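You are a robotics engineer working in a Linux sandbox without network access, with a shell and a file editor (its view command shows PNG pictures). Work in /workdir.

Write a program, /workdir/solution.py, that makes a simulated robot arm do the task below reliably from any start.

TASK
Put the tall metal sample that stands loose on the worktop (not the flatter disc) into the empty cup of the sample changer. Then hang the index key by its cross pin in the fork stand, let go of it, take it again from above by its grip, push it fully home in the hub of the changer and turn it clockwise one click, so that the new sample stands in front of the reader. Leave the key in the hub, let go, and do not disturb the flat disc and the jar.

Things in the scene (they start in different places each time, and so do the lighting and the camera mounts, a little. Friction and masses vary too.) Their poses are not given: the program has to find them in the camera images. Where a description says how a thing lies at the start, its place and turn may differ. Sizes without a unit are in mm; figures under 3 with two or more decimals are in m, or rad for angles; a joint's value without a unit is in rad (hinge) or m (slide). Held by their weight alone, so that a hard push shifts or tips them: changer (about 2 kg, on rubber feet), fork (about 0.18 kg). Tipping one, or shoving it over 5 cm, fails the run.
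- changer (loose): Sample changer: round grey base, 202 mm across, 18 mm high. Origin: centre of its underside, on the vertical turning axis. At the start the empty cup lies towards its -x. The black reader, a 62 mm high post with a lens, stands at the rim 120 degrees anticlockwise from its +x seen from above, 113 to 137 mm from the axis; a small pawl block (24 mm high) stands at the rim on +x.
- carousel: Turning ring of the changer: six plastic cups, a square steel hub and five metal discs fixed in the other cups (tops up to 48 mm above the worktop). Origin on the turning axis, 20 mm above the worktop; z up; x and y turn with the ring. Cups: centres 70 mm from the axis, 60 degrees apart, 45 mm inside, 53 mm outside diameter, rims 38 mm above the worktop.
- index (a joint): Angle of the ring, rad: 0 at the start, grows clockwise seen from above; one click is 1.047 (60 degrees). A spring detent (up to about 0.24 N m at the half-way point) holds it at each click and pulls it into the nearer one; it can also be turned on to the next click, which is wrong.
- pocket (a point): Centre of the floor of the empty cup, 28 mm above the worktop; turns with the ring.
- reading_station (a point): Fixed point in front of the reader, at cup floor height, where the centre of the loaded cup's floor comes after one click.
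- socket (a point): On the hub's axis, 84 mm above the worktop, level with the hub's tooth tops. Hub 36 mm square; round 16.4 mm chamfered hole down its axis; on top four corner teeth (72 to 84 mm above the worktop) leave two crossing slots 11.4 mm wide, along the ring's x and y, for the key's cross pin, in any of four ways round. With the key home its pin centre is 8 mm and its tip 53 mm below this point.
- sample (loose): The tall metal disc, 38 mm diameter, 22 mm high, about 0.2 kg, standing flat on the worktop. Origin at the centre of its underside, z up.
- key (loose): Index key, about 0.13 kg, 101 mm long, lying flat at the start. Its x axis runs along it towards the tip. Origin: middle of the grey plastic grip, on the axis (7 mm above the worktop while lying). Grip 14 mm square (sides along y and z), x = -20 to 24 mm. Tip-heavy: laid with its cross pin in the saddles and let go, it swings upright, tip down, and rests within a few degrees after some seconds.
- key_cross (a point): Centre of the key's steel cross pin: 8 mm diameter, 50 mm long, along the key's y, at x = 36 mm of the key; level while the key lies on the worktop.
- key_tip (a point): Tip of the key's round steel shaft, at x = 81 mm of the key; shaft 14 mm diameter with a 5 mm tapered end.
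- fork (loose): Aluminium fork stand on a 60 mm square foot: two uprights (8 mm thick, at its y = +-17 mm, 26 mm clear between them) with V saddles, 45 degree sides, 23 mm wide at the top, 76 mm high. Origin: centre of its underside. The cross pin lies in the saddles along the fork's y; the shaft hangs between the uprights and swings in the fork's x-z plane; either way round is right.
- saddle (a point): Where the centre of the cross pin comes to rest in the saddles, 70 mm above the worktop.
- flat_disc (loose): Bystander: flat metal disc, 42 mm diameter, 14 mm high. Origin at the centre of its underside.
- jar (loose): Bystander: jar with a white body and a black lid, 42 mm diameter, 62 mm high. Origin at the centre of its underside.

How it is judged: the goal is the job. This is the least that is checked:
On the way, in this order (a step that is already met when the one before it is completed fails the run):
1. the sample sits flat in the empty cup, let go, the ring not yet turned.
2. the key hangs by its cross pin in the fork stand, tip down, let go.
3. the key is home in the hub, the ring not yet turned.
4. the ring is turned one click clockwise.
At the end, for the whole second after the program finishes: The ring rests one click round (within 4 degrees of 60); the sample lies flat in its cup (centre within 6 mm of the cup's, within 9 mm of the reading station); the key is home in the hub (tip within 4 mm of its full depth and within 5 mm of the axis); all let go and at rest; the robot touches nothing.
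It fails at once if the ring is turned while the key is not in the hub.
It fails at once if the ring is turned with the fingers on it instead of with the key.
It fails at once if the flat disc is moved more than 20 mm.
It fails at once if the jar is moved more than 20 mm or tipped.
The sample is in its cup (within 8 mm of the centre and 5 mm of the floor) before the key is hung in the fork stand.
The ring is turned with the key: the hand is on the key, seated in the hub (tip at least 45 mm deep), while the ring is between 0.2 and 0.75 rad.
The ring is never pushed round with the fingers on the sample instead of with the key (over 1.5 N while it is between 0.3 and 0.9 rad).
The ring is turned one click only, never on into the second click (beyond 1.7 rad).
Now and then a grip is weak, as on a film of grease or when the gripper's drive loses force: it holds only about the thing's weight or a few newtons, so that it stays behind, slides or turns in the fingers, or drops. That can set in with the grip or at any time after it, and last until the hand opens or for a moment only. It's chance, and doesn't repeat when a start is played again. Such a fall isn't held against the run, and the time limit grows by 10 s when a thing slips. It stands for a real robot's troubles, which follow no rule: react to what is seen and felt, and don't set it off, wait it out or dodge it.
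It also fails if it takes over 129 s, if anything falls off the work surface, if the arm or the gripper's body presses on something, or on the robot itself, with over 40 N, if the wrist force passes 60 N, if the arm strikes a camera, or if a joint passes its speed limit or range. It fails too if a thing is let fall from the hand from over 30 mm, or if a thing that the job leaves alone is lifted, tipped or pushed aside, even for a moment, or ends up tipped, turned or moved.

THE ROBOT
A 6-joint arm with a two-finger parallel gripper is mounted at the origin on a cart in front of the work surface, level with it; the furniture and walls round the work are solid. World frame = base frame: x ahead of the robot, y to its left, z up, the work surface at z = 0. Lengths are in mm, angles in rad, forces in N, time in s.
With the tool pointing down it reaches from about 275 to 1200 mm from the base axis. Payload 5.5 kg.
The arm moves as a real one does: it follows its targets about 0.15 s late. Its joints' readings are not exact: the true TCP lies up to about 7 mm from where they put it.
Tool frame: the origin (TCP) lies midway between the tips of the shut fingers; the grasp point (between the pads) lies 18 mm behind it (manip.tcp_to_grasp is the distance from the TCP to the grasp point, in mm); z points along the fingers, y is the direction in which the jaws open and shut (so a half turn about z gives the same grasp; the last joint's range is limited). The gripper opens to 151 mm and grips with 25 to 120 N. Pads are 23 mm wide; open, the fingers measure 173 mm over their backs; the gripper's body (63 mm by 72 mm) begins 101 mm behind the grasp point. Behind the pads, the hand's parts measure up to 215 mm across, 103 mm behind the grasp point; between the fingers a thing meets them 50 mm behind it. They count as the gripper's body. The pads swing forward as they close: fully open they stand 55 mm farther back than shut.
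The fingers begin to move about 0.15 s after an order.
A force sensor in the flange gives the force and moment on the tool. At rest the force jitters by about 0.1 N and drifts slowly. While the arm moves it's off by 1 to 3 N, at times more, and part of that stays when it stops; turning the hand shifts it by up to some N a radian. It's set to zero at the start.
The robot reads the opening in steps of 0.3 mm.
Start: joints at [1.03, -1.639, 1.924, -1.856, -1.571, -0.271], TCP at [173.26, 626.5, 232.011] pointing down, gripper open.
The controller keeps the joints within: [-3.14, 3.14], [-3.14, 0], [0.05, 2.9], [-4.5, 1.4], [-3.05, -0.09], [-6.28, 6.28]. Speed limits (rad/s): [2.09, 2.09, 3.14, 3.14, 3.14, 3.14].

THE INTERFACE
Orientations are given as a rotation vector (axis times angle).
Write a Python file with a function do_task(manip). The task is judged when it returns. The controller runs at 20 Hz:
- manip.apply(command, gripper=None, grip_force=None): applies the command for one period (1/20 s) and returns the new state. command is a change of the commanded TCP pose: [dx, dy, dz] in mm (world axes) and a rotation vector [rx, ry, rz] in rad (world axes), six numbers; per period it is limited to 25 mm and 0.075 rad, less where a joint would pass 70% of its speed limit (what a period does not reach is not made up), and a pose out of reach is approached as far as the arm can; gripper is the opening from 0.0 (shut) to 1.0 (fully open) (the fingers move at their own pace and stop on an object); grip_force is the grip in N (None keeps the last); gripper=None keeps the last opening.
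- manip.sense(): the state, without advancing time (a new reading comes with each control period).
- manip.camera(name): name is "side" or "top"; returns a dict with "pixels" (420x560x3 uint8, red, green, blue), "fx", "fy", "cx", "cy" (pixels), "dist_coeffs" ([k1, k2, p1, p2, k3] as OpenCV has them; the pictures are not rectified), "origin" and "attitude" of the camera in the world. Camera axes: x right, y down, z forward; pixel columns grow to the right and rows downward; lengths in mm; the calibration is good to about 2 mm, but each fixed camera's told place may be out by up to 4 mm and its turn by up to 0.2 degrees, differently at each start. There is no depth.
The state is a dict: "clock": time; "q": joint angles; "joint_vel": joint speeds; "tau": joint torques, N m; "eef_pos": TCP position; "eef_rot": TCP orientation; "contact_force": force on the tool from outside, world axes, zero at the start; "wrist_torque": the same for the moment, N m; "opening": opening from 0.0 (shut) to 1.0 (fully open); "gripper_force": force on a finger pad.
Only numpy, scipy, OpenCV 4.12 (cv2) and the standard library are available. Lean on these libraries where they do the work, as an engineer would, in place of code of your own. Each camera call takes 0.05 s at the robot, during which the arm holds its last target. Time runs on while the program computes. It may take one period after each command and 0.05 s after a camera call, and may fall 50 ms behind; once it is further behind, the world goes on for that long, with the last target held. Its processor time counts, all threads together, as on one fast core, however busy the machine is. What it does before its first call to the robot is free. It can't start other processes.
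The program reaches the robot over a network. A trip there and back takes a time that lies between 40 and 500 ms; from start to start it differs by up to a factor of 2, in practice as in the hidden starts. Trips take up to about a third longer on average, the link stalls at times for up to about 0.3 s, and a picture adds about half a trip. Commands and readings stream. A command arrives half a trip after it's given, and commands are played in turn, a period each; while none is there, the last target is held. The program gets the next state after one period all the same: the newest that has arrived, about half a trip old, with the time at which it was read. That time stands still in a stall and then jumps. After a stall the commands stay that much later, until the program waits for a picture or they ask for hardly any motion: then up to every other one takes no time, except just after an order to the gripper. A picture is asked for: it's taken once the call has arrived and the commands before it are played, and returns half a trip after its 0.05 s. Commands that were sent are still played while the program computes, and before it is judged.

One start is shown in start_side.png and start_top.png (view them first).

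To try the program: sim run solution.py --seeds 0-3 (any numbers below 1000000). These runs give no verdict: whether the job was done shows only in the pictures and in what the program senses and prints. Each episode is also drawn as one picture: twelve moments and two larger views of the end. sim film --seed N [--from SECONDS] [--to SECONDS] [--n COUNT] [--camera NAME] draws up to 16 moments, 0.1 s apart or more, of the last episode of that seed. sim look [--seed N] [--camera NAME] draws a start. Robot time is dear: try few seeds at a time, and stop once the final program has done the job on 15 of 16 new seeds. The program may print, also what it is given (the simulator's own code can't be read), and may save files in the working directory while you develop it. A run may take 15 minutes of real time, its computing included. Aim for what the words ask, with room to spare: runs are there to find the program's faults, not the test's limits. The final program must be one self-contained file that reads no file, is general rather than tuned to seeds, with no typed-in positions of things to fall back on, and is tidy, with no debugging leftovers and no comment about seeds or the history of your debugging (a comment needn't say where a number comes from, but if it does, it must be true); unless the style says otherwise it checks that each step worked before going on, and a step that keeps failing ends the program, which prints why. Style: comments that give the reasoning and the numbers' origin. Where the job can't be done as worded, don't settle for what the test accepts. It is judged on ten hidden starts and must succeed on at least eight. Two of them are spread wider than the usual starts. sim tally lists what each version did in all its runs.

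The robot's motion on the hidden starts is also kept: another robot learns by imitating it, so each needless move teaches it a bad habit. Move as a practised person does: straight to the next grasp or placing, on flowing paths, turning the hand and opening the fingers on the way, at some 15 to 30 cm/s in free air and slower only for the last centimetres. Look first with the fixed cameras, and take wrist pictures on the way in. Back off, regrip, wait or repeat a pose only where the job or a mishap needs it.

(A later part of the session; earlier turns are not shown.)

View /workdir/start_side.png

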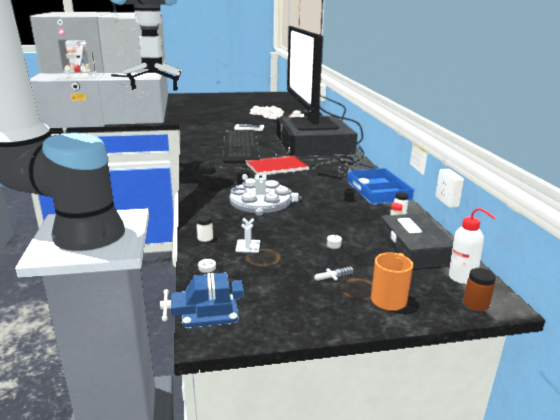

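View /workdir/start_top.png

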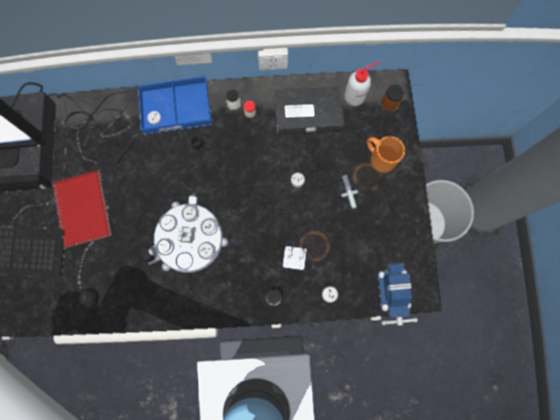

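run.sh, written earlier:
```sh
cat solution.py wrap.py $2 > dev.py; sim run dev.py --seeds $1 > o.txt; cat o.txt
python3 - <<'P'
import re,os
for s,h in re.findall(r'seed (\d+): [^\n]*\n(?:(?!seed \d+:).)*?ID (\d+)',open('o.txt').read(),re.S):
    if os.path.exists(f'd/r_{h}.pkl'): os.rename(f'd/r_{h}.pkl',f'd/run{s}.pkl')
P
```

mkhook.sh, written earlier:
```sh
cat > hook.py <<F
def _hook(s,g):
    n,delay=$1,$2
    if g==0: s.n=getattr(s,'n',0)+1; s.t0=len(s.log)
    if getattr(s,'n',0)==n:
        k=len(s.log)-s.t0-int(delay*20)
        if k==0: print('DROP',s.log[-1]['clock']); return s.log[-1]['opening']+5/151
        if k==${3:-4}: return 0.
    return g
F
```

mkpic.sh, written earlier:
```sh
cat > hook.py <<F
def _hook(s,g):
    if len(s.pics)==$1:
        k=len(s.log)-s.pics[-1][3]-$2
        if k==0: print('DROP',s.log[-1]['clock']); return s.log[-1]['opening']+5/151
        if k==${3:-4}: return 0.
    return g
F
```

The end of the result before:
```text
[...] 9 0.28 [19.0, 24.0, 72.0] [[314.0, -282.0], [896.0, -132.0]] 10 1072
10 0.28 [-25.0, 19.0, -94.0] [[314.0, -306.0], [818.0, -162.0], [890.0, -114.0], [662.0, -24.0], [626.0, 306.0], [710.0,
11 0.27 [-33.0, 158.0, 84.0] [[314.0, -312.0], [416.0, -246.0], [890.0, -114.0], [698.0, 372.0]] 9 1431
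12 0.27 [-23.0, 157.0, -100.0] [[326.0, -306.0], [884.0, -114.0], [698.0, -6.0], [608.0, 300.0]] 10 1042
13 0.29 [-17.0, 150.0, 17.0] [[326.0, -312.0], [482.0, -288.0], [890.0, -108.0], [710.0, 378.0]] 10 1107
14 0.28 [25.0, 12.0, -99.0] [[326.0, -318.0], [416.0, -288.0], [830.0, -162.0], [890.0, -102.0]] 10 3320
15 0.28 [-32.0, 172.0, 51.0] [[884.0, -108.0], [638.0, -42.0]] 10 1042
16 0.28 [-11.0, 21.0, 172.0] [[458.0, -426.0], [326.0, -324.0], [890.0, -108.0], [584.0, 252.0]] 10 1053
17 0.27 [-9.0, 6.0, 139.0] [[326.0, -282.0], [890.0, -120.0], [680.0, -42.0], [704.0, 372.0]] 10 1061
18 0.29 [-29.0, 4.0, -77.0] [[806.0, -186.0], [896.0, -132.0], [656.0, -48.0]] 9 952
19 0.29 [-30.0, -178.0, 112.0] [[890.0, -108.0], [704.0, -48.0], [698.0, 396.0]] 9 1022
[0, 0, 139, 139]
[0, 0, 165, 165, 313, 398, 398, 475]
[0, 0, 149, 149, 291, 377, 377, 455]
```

```bash
cd /workdir && wc -l solution.py && grep -n '^class \|^def \|    def ' solution.py && awk 'length>120{print NR": "length}' solution.py; sed -n 1,420p solution.py
```

```bash
cd /workdir && sed -n 420,830p solution.py
```

```bash
cd /workdir && sed -n 830,1300p solution.py
```

```bash
cd /workdir && cat run.sh wrap.py mkhook.sh mkpic.sh ed.py tl.py; sim tally
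```

```text
1267 solution.py
28:class Failure(Exception):
32:class Mishap(Exception):
38:def turn(rotvec):
42:def pose(position=(0, 0, 0), rotvec=(0, 0, 0)):
48:def carry(T, points):
52:def spun(T, point, rotvec):
57:def yaw_of(T):
61:def unit(v):
65:def nearest(angle, target, period):
70:def polar(radius, degrees):
74:def box(x, y, z):
79:def rod(radius, span, axis=2, centre=(0, 0), sides=20):
85:class Shape:
89:    def __init__(self, centre, solids):
161:def pad_setback(opening):
167:def fingers(opening):
181:def solve_shades(A, b, weight, pale):
192:class Fit(NamedTuple):
202:class Picture:
203:    def __init__(self, name, shot):
213:    def project(self, points, camera=None):
223:    def slope(self, point):
227:    def at_height(self, pixels, z):
234:    def sample(self, points, image=None):
240:    def cover(self, bodies, margin=2):
248:    def render(self, shape, T, corner, size, fine=4):
268:    def fit(self, shape, T, reach=0, spin=None, shift=True, behind=None, ignore=None, rounds=4):
297:        def over_back(basis, shades):
326:    def cap_shift(self, points):
346:def pale_patches(top, level):
357:def candidates(top, level):
389:def rough_poses(top):
402:def find_jars(top, side, bodies):
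408:    def share(picture, mask, y, heights):
423:def coloured_clutter(top, bodies):
444:def joints_for(position, yaw):
455:def joint_slopes(q, point):
465:class Calibration:
470:    def __init__(self):
477:    def columns(name):
481:    def sighting(self, picture, point, pixel, columns, slopes):
497:    def aim(self, picture):
503:    def arm_error(self, q, point):
506:    def true_tool(self, state):
518:def place_at(position, yaw):
525:def tool_at(place):
529:def flat_on_worktop(T):
533:def raised(place, by):
537:def at_level(place, z):
541:class Arm:
545:    def __init__(self, manip, calibration):
555:    def correction(self, place):
559:    def place(self):
563:    def reported_place(self):
568:    def opening(self):
572:    def lost(self):
577:    def slid(self):
583:    def yaw_for(self, yaw, period=np.pi):
587:    def send(self, command, opening=None, force=None):
595:    def hold(self, seconds, until=None):
602:    def move(self, legs, blend=0.45, opening=None, until=None):
624:    def brake(self, step):
635:    def lower(self, legs):
642:        def amiss():
653:    def check_load(self):
657:    def grip(self, width, force):
671:    def release(self, opening):
680:    def shoot(self, *names):
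691:class Scene:
694:    def __init__(self, calibration, top, side):
698:        def record(picture, name, fit, high=0):
724:    def where(self, name):
727:    def put(self, name, T):
731:    def bodies(self, *names):
734:    def background(self, camera):
741:    def obstacles(self, without=None):
749:    def hanging_key(self, angle=0):
753:    def seated_key(self):
756:    def follow_stands(self, top):
769:    def find_fallen(self, name, top, side, near, seats):
797:        def start(scores):
801:        def gain(T, hidden_by=()):
806:        def on_worktop(T):
811:        def anyhow(T):
828:    def ring_turned(self, top):
834:        def likeness(angle):
844:class Grasp(NamedTuple):
851:class Job:
854:    def __init__(self, manip):
860:    def run(self):
876:    def look(self, *names):
897:    def see_held(self, side, shape, held, slides, pivots, slid):
906:        def slipped(change):
910:        def gain(change):
925:    def route(self, goal, load=None, below=0, radius=55):
940:    def room(self, points, place, opening):
949:    def choose(self, name, grasps):
963:    def pick(self, name, grasp, force):
972:        def held():
980:    def set_down(self, name, held, legs, slides, pivots=(0,), cameras=('side',)):
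997:    def load_sample(self):
1008:        def over_pocket(held, height):
1014:        def legs(seen, slid):
1028:    def key_grasps(self):
1043:    def hang_key(self):
1051:        def over_saddle(held, height):
1055:        def legs(seen, slid):
1066:        def backdrop(height):
1077:    def lay_key_clear(self, held):
1088:    def await_hanging(self):
1110:    def seat_key(self):
1115:        def grasp():
1129:        def tip_at(held, depth):
1133:        def legs(seen, slid):
1149:    def push_home(self, travel, rest):
1158:    def turn_ring(self):
1172:        def pried_open():
1190:    def stand_back(self):
1201:    def stayed_behind(self, name):
1222:    def find_sample(self):
1237:    def find_key(self):
1262:def do_task(manip):
803: 122
"""Load the sample, stand the key up in the fork, and index the changer with it.

Units are mm, rad, N and s. Poses are 4x4 matrices in the robot's base frame.

The cup leaves 3.5 mm of play and the hub 1.2 mm, while the arm's readings and
the cameras' told poses are each out by several mm. Feeling for the place is
no way out: the arm is stiff (about 30 N/mm against the worktop) and forces are
reported up to 0.7 s after the command. So the work is done by sight. Things are
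located by matching rendered models to the pictures, the arm's own wrist is
located in the same pictures, and one least-squares adjustment ties cameras, arm
and things together to about 1 mm. Force and opening serve as checks.

The pad force shows when a load slides in a weak grip; its new pose is then taken
from a picture. A load that is lost is searched for and picked up again.
"""
import functools
from typing import NamedTuple

import cv2
import numpy as np
from scipy.optimize import least_squares
from scipy.spatial.transform import Rotation

cv2.setNumThreads(1)
X, Y, Z = np.eye(3)


class Failure(Exception):
    """The job cannot go on; the message says why."""


class Mishap(Exception):
    """A step went wrong in a way that another try may mend."""


# ------------------------------------------------------------------ geometry

def turn(rotvec):
    return cv2.Rodrigues(np.asarray(rotvec, float))[0]


def pose(position=(0, 0, 0), rotvec=(0, 0, 0)):
    T = np.eye(4)
    T[:3, :3], T[:3, 3] = turn(rotvec), position
    return T


def carry(T, points):
    return np.asarray(points, float) @ T[:3, :3].T + T[:3, 3]


def spun(T, point, rotvec):
    """T turned about a point, both given in world axes."""
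    return pose(point, rotvec) @ pose(-point) @ T


def yaw_of(T):
    return np.arctan2(T[1, 0], T[0, 0])


def unit(v):
    return v / np.linalg.norm(v)


def nearest(angle, target, period):
    """The angle, give or take whole periods, that lies nearest to target."""
    return angle + period * np.round((target - angle) / period)


def polar(radius, degrees):
    return radius * np.array([np.cos(np.radians(degrees)), np.sin(np.radians(degrees))])


def box(x, y, z):
    """A convex solid is a pair of matching rings of corners."""
    return [[(x[i], y[j], h) for i, j in ((0, 0), (1, 0), (1, 1), (0, 1))] for h in z]


def rod(radius, span, axis=2, centre=(0, 0), sides=20):
    rings = [np.c_[centre + polar(r, np.arange(sides) * 360 / sides).T, np.full(sides, h)]
             for r, h in zip(np.broadcast_to(radius, 2), span)]
    return np.roll(rings, axis + 1, axis=2)


class Shape:
    """Convex solids, each given as (layer, material, rings). Higher layers are
    drawn over lower ones. Materials named 'dark...' are dark, the others pale."""

    def __init__(self, centre, solids):
        self.centre = np.array(centre, float)
        names = sorted({s[1] for s in solids})
        self.pale = np.array([not n.startswith('dark') for n in names])
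        self.layers = np.array([s[0] for s in solids])
        self.solids = [np.concatenate(s[2]).astype(float) for s in solids]
        self.corners = np.concatenate(self.solids)
        self.faces, rows, first = [], [], 0
        for part, points in enumerate(self.solids):
            n = len(points) // 2
            walls = [[i, (i + 1) % n, n + (i + 1) % n, n + i] for i in range(n)]
            for face in walls + [list(range(n)), list(range(n, 2 * n))]:
                p = points[face]
                normal = unit(np.cross(p[1] - p[0], p[2] - p[0]))
                normal *= np.sign(normal @ (p.mean(0) - points.mean(0)))
                self.faces.append(first + np.array(face))
                rows.append([*p.mean(0), *normal, part, names.index(solids[part][1])])
            first += len(points)
        rows = np.array(rows)
        self.middles, self.normals = rows[:, :3], rows[:, 3:6]
        self.part, self.material = rows[:, 6:].T.astype(int)
        self.skin = np.concatenate([np.linspace(a, b, int(np.linalg.norm(a - b) / 5) + 2)  # edges, every 5 mm
                                    for face in self.faces if len(face) == 4
                                    for a, b in zip(self.corners[face], np.roll(self.corners[face], 1, axis=0))])
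        self.part_centres = np.array([points.mean(0) for points in self.solids])


# Sizes are from the task sheet; those it leaves out (feet, pawl, plate, fixed
# discs, fork plates, hand and wrist) were measured in the cameras' pictures.
CHANGER = Shape((0, 0, 20), [
    *[(0, 'base', rod(12, (0, 14.5), centre=polar(105.5, a), sides=10)) for a in (30, 150, 270)],
    (1, 'base', rod(101, (3, 18), sides=48)),
    (2, 'plate', rod(97.5, (20, 28), sides=48)),
    (2, 'plate', box((100, 124), (-10.5, 10.5), (0, 24))),
    *[(3, 'cup', rod(26.5, (28, 38), centre=polar(70, a))) for a in range(0, 360, 60)],
    (4, 'plate', rod(17, (30, 30.5), centre=polar(70, 180))),
    *[(4, 'plate', rod(18.5, (38, 43), centre=polar(70, a), sides=14)) for a in (0, 60, 120, 240, 300)],
    (5, 'hub', box((-18, 18), (-18, 18), (28, 72))),
    *[(6, 'hub', box((5.7 * i, 18 * i), (5.7 * j, 18 * j), (72, 84))) for i in (-1, 1) for j in (-1, 1)]])
HUB = CHANGER.solids[-5:]
FORK = Shape((0, 0, 6), [
    (0, 'foot', box((-30, 30), (-30, 30), (0, 6))),
    *[(1, 'post', box((-6.5, 6.5), (y - 4, y + 4), (6, 64))) for y in (-17, 17)],
    *[(2, 'post', [[(0, v, 64.3), (11.5 * s, v, 76), (15.5 * s, v, 72), (4 * s, v, 60.3)] for v in (y - 4, y + 4)])
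      for y in (-17, 17) for s in (-1, 1)]])
SAMPLE = Shape((0, 0, 11), [(0, 'metal', rod(19, (0, 22)))])
DISC = Shape((0, 0, 7), [(0, 'metal', rod(21, (0, 14)))])
JAR = Shape((0, 0, 31), [(0, 'jar', rod(21, (0, 62)))])
KEY = Shape((36, 0, 0), [
    (0, 'steel', rod(4, (-25, 25), axis=1, centre=(0, 36), sides=8)),
    (1, 'grip', box((-20, 24), (-7, 7), (-7, 7))),
    (1, 'steel', rod(7, (24, 76), axis=0, sides=12)),
    (1, 'steel', rod((7, 4), (76, 81), axis=0, sides=12))])
SHAPES = {'changer': CHANGER, 'fork': FORK, 'sample': SAMPLE, 'disc': DISC, 'key': KEY}
POCKET, SADDLE, PIN, TIP = (-70, 0, 28), (0, 0, 70), (36, 0, 0), (81, 0, 0)

# The arm's two markers. For the side camera: the gripper's pale housing and the
# wrist ring, in the tool frame. For the top camera, from which the wrist hides
# the hand: the two rims of the wrist's slanted blue cap, above the TCP.
HAND = Shape((0, 0, -212), [
    (0, 'dark', box((-22, 22), (-37, 37), (-174.5, -162.5))),
    (1, 'body', [[(x * i, y * j, h) for i, j, flip in ((1, 1, 1), (-1, 1, -1), (-1, -1, 1), (1, -1, -1))
                  for x, y in ((20, 32), (18, 34))[::flip]] for h in (-174.5, -248)]),
    (2, 'dark', rod(27, (-248, -281))),
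    (3, 'dark neck', rod(30, (-281, -290.5))),
    (4, 'ring', rod(44, (-290.5, -332), sides=24)),
    (5, 'dark', rod(44, (-332, -340), sides=24))])
CAP = np.array([(x + r * c, r * s, z - slant * c)
                for r, x, z, slant in ((47, -1.3, 427, 21.3), (44.5, -1.9, 445, 4))
                for c, s in polar(1, np.arange(0, 360, 10)).T])


def pad_setback(opening):
    """How far the fingertips stand behind the TCP. They ride on 80 mm links,
    which gives the task sheet's 55 mm at the full opening."""
    return 80 - np.sqrt(80 ** 2 - (opening / 2) ** 2)


def fingers(opening):
    """The pads and the links behind them, as hulls in the tool frame."""
    a, tip = opening / 2, -pad_setback(opening)
    return [np.concatenate(solid) for s in (-1, 1) for solid in (
        box((-11.5, 11.5), (s * a, s * (a + 11)), (tip, tip - 45)),
        box((-27, 27), (s * a, s * (a + 36)), (tip - 48, -175)))]


# -------------------------------------------------------------------- vision

PALE = 110  # the worktop reads 40 to 80 in its darkest channel, the things 130 to 255
BLUR = {'top': 0.8, 'side': 0.7}  # px, fitted to the pictures' edges


def solve_shades(A, b, weight, pale):
    """Weighted least squares whose last columns are shades, three per material.
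    These are drawn towards usual values, lest a thin part's shading stand in
    for a shift."""
    free = np.zeros(A.shape[1] - 3 * len(pale))
    usual = np.r_[free, np.where(pale[:, None], (150, 0, 70), (30, 0, 0)).ravel()]
    firmness = np.r_[free + 1, np.tile((0.3, 3, 1), len(pale))]
    Aw = (A * weight[:, None]).astype(float)
    return np.linalg.solve(Aw.T @ A + np.diag(firmness), Aw.T @ b + firmness * usual)


class Fit(NamedTuple):
    """A fitted pose; match is the share of the model that shows where it should,
    gain is how much better it explains the picture than the background does,
    and misfit is what stays unexplained on and next to it."""
    pose: np.ndarray
    match: float = 0.0
    gain: float = 0.0
    misfit: float = 0.0


class Picture:
    def __init__(self, name, shot):
        self.name, self.pixels = name, shot['pixels']
        # The darkest channel keeps the metal and loses coloured clutter and stains.
        self.grey = np.float32(np.minimum.reduce(cv2.split(self.pixels)))
        self.brightest = np.maximum.reduce(cv2.split(self.pixels))
        self.focal = np.array([shot['fx'], shot['fy']])
        self.middle = np.array([shot['cx'], shot['cy']])
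        self.distortion = np.asarray(shot['dist_coeffs'], float)
        self.told = self.pose = pose(shot['origin'], shot['attitude'])

    def project(self, points, camera=None):
        T = self.pose if camera is None else camera
        p = (np.asarray(points, float) - T[:3, 3]) @ T[:3, :3]
        x, y = p[..., 0] / p[..., 2], p[..., 1] / p[..., 2]
        k1, k2, p1, p2, k3 = self.distortion
        r = x * x + y * y
        k = 1 + r * (k1 + r * (k2 + r * k3))
        return np.stack([x * k + 2 * p1 * x * y + p2 * (r + 2 * x * x),
                         y * k + 2 * p2 * x * y + p1 * (r + 2 * y * y)], -1) * self.focal + self.middle

    def slope(self, point):
        """Pixels per mm that a point moves along each world axis (2x3)."""
        return (self.project(point + np.eye(3)) - self.project(point)).T

    def at_height(self, pixels, z):
        """Where the rays through pixels meet the level z."""
        flat = (np.reshape(pixels, (-1, 1, 2)) - self.middle) / self.focal
        flat = cv2.undistortPoints(flat, np.eye(3), self.distortion)[:, 0]
        rays = np.c_[flat, np.ones(len(flat))] @ self.pose[:3, :3].T
        return self.pose[:3, 3] + rays * (z - self.pose[2, 3]) / rays[:, 2:]

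    def sample(self, points, image=None):
        """The grey picture's values, or another image's, at an array of world points."""
        uv = np.float32(self.project(points))
        image = self.grey if image is None else image
        return cv2.remap(image, uv.reshape(-1, *uv.shape[-2:]), None, cv2.INTER_LINEAR).reshape(uv.shape[:-1])

    def cover(self, bodies, margin=2):
        """Mask of the pixels that the given (hulls, pose) pairs may touch."""
        mask = np.zeros(self.grey.shape, np.uint8)
        for hulls, T in bodies:
            for hull in hulls:
                cv2.fillConvexPoly(mask, cv2.convexHull(np.int32(self.project(carry(T, hull)).round())), 1)
        return cv2.dilate(mask, np.ones((2 * margin + 1,) * 2)) > 0

    def render(self, shape, T, corner, size, fine=4):
        """Per material three blurred images: its cover, and that weighted by how
        far its faces turn sideways and up. Any lighting is near a blend of them."""
        eye = self.pose[:3, 3]
        uv = (self.project(carry(T, shape.corners)) - corner + 0.5) * fine - 0.5
        uv = np.int32((uv * 16).round())
        normals = shape.normals @ T[:3, :3].T
        facing = np.flatnonzero(((eye - carry(T, shape.middles)) * normals).sum(1) > 0)
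        far = np.linalg.norm((carry(T, shape.part_centres) - eye)[:, :2], axis=1)
        order = np.lexsort((-far[shape.part[facing]], shape.layers[shape.part[facing]]))
        labels = np.zeros(size[::-1] * fine, np.uint16)
        for i in facing[order]:
            cv2.fillConvexPoly(labels, uv[shape.faces[i]], int(i) + 1, cv2.LINE_8, 4)
        sideways = unit(np.cross(T[:3, 3] - eye, Z))
        table = np.zeros((len(shape.pale), len(normals) + 1, 3), np.float32)
        table[shape.material, 1 + np.arange(len(normals))] = np.c_[
            np.ones(len(normals)), normals @ sideways, normals[:, 2].clip(0)]
        layers = [cv2.resize(t.take(labels, axis=0), tuple(size), interpolation=cv2.INTER_AREA) for t in table]
        return np.concatenate([cv2.GaussianBlur(layer, (5, 5), BLUR[self.name]) for layer in layers], axis=2)

    def fit(self, shape, T, reach=0, spin=None, shift=True, behind=None, ignore=None, rounds=4):
        """Shift a shape across the line of sight, and turn it about the axis spin,
        until its rendering matches the picture. A coarse search first tries up to
        reach pixels each way. behind is a grey picture without the shape (default:
        bare worktop); ignore masks pixels that belong to something else."""
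        T = T.copy()
        uv = self.project(carry(T, shape.corners))
        corner = np.maximum(uv.min(0) - reach - 4, 0).astype(int)
        size = np.minimum(uv.max(0) + reach + 6, self.grey.shape[::-1]).astype(int) - corner
        if size.min() < 2 * reach + 6:
            return Fit(T)
        window = np.s_[corner[1]:corner[1] + size[1], corner[0]:corner[0] + size[0]]
        seen = self.grey[window]
        if behind is None:
            back = np.full_like(seen, np.median(seen[seen <= max(PALE - 20, seen.min())]))
        else:
            back = behind[window]
        weight = valid = np.ones_like(seen) if ignore is None else np.float32(~ignore[window])
        across = np.linalg.pinv(self.slope(carry(T, shape.centre)))
        is_pale, was_pale = (np.clip((g - PALE) / 25, -1, 1) for g in (seen, back))
        sign = np.float32(np.where(shape.pale, 1, -1))
        if reach:
            cover = self.render(shape, T, corner, size, 2)[reach:-reach, reach:-reach, ::3]
            votes = (cv2.matchTemplate(is_pale * valid, cover @ sign, cv2.TM_CCORR)
                     - cv2.matchTemplate(is_pale * was_pale * valid, cover.sum(2), cv2.TM_CCORR))
            T[:3, 3] += across @ (np.array(cv2.minMaxLoc(votes)[3]) - reach)
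        # The turn that moves the farthest corner by 2 mm, under a pixel.
        nudge = 2 / np.linalg.norm(shape.corners - shape.centre, axis=1).max()

        def over_back(basis, shades):
            return basis @ shades - basis[..., ::3].sum(2) * back

        for _ in range(rounds):
            basis = self.render(shape, T, corner, size)
            cover, centre = basis[..., ::3].sum(2), carry(T, shape.centre)
            near = (cv2.dilate(cover, np.ones((3, 3))) > 0.03) & (valid > 0)
            if near.sum() < 20:
                return Fit(T)
            wanted = (seen - (1 - cover) * back)[near]
            shades = np.float32(solve_shades(basis[near], wanted, weight[near], shape.pale))
            error = seen - back - over_back(basis, shades)
            weight = valid / (1 + (error / 40) ** 2)  # shadows and markings count less
            slopes = [shift * (back * np.gradient(cover, axis=a) - np.gradient(basis @ shades, axis=a))
                      for a in (1, 0)]
            if spin is not None:
                ahead, astern = (self.render(shape, spun(T, centre, spin * nudge * a), corner, size)
                                 for a in (0.5, -0.5))
                slopes.append(over_back(ahead - astern, shades))
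            change = solve_shades(np.c_[np.stack(slopes, -1)[near], basis[near]], wanted, weight[near], shape.pale)
            if spin is not None:
                T = spun(T, centre, spin * nudge * np.clip(change[2], -2, 2))
            T[:3, 3] += across @ np.clip(change[:2], -1, 1)
        drawn = basis[..., ::3] @ sign
        telling = valid * (np.abs(drawn) > 0.6) * (drawn * was_pale < 0)
        match = (telling * (drawn * is_pale > 0)).sum() / max(telling.sum(), 12)
        bare, left = (np.log1p((e[near] / 40) ** 2).sum() for e in (seen - back, error))
        return Fit(T, match, bare - left, left)

    def cap_shift(self, points):
        """Pixel offset of the blue cap from its predicted outline, or None."""
        uv = self.project(points)
        hull = uv[cv2.convexHull(np.float32(uv), returnPoints=False)[:, 0]]
        sides = np.roll(hull, -1, axis=0) - hull
        normals = sides[:, ::-1] * (1, -1) / np.linalg.norm(sides, axis=1, keepdims=True)
        tint = np.float32(self.pixels[..., 2]) - self.pixels[..., 0]
        steps, shift = np.arange(-7, 7.1, 0.25), np.zeros(2)
        for _ in range(2):
            probes = (hull + sides / 2 + shift)[:, None] + normals[:, None] * steps[:, None]
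            profile = cv2.remap(tint, np.float32(probes), None, cv2.INTER_LINEAR)
            fall = cv2.GaussianBlur(-np.diff(profile), (7, 1), 0)
            offset = steps[fall.argmax(1)] + 0.125 + normals @ shift
            clear = (profile[:, 0] > 40) & (profile[:, -1] < 25)  # blue inside only
            if clear.mean() < 0.45:
                return None
            shift = least_squares(lambda d: (normals @ d - offset)[clear], shift, loss='cauchy', f_scale=0.5).x
        return shift


def pale_patches(top, level):
    """Outlines (in mm) of the pale patches that have dark worktop all round them."""
    mask = cv2.morphologyEx(np.uint8(top.grey > level), cv2.MORPH_CLOSE, np.ones((3, 3)))
    for contour in cv2.findContours(mask, cv2.RETR_EXTERNAL, cv2.CHAIN_APPROX_NONE)[0]:
        if 50 < cv2.contourArea(contour) < 9000:
            patch = cv2.drawContours(np.zeros_like(mask), [contour], 0, 1, -1)
            surround = top.brightest[cv2.dilate(patch, np.ones((9, 9))) > cv2.dilate(patch, np.ones((5, 5)))]
            if np.median(surround) < PALE:
                yield np.float32(top.at_height(contour[:, 0], 12)[:, :2])


def candidates(top, level):
    """Poses for each kind of thing, the likeliest first, told apart by the size and
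    fill of their outlines from above. Blur makes these some 3 mm wider than the things."""
    found = {kind: [] for kind in ('changer', 'fork', 'round', 'key')}
    for outline in pale_patches(top, level):
        _, sides, angle = cv2.minAreaRect(outline)
        m = cv2.moments(outline)
        short, long = sorted(sides)
        centre, fill = np.array([m['m10'], m['m01']]) / m['m00'], m['m00'] / (short * long)
        if 33 < short and long < 52 and fill > 0.72:
            found['round'].append((m['m00'], pose([*centre, 0])))
        elif 55 < short and long < 76 and fill > 0.8:
            found['fork'].append((fill, pose([*centre, 0], Z * np.radians(angle))))
        elif 34 < short < 75 and 70 < long < 110 and fill < 0.5:
            axis = np.arctan2(2 * m['mu11'], m['mu20'] - m['mu02']) / 2
            for yaw in (axis, axis + np.pi):
                fit = top.fit(KEY, pose([*centre, 7], Z * yaw) @ pose(-33 * X), reach=2, spin=Z, rounds=3)
                origin = top.at_height(top.project(fit.pose[:3, 3]), 7)[0]
                if fit.gain > 3 * fit.misfit and fit.gain > 100:
                    found['key'].append((fit.gain - fit.misfit, pose(origin, Z * yaw_of(fit.pose))))
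        elif 190 < short and 26000 < m['m00'] < 45000:
            rim = least_squares(lambda c: np.linalg.norm(outline - c, axis=1) - 101, centre, loss='cauchy', f_scale=2)
            grey = top.sample(np.c_[rim.x + polar(115, np.arange(360)).T, np.full(360, 20)])
            # Beyond the rim only the pawl (at 0 degrees) and the three feet are pale.
            marks = sum(weight * np.roll(grey, -a - d)
                        for a, weight in ((0, 2), (30, 1), (150, 1), (270, 1)) for d in range(-4, 5))
            on_rim = (np.abs(rim.fun) < 5).sum()  # of about 200 pixels
            if on_rim > 100:
                found['changer'].append((on_rim, pose([*rim.x, 0], Z * np.radians(marks.argmax()))))
    return {kind: [T for _, T in sorted(each, key=lambda pair: -pair[0])] for kind, each in found.items()}


def rough_poses(top):
    """Poses good to a pixel or two. Other grey levels are tried for what dim light
    has broken up or glare has joined together."""
    needed, found = {'changer': 1, 'fork': 1, 'round': 2, 'key': 1}, {}
    for level in (PALE, PALE - 15, PALE + 20, PALE - 25, PALE + 45):
        found = {kind: each for kind, each in candidates(top, level).items() if len(each) >= needed[kind]} | found
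        if len(found) == len(needed):
            # Of the two round things the sample is the smaller, by a sixth in area.
            return {'changer': found['changer'][0], 'fork': found['fork'][0], 'sample': found['round'][1],
                    'disc': found['round'][0], 'key': found['key'][0]}
    raise Failure(f"the top camera does not show every thing (lacking: {', '.join(needed.keys() - found.keys())})")


def find_jars(top, side, bodies):
    """Poses of jars: black from above, and from the side a black lid on a white
    body that is none of the known bodies. The upper half of one is enough."""
    grid = np.stack(np.meshgrid(np.arange(260, 900, 6), np.arange(-540, 540, 6), [0]), -1)[:, :, 0]
    white = (side.grey > 150) & ~side.cover(bodies, 1)

    def share(picture, mask, y, heights):
        """How much of the mask is set on the jar's left, middle and right: the median of the three."""
        values = [[picture.sample(grid + (x, y, z), np.float32(mask)) for z in heights] for x in (-13, 0, 13)]
        return np.median(np.mean(values, axis=1), axis=0)

    score = (share(side, white, -18, (8, 24, 34, 42)) - share(side, side.brightest > PALE, -18, (56,))
             - share(top, top.brightest > PALE, 0, (62,)))
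    peaks = np.uint8((score >= cv2.dilate(score, np.ones((21, 9)))) & (score > 0.3))
    centres = cv2.connectedComponentsWithStats(cv2.dilate(peaks, np.ones((3, 3))))[3][1:]
    known = np.concatenate([carry(T, np.concatenate(hulls))[:, :2] for hulls, T in bodies])
    spots = [grid[round(v), round(u)] for u, v in centres]
    # A jar that would all but touch a known thing is a trick of the two views.
    return [pose(spot) for spot in spots if np.linalg.norm(known - spot[:2], axis=1).min() > 33]
```

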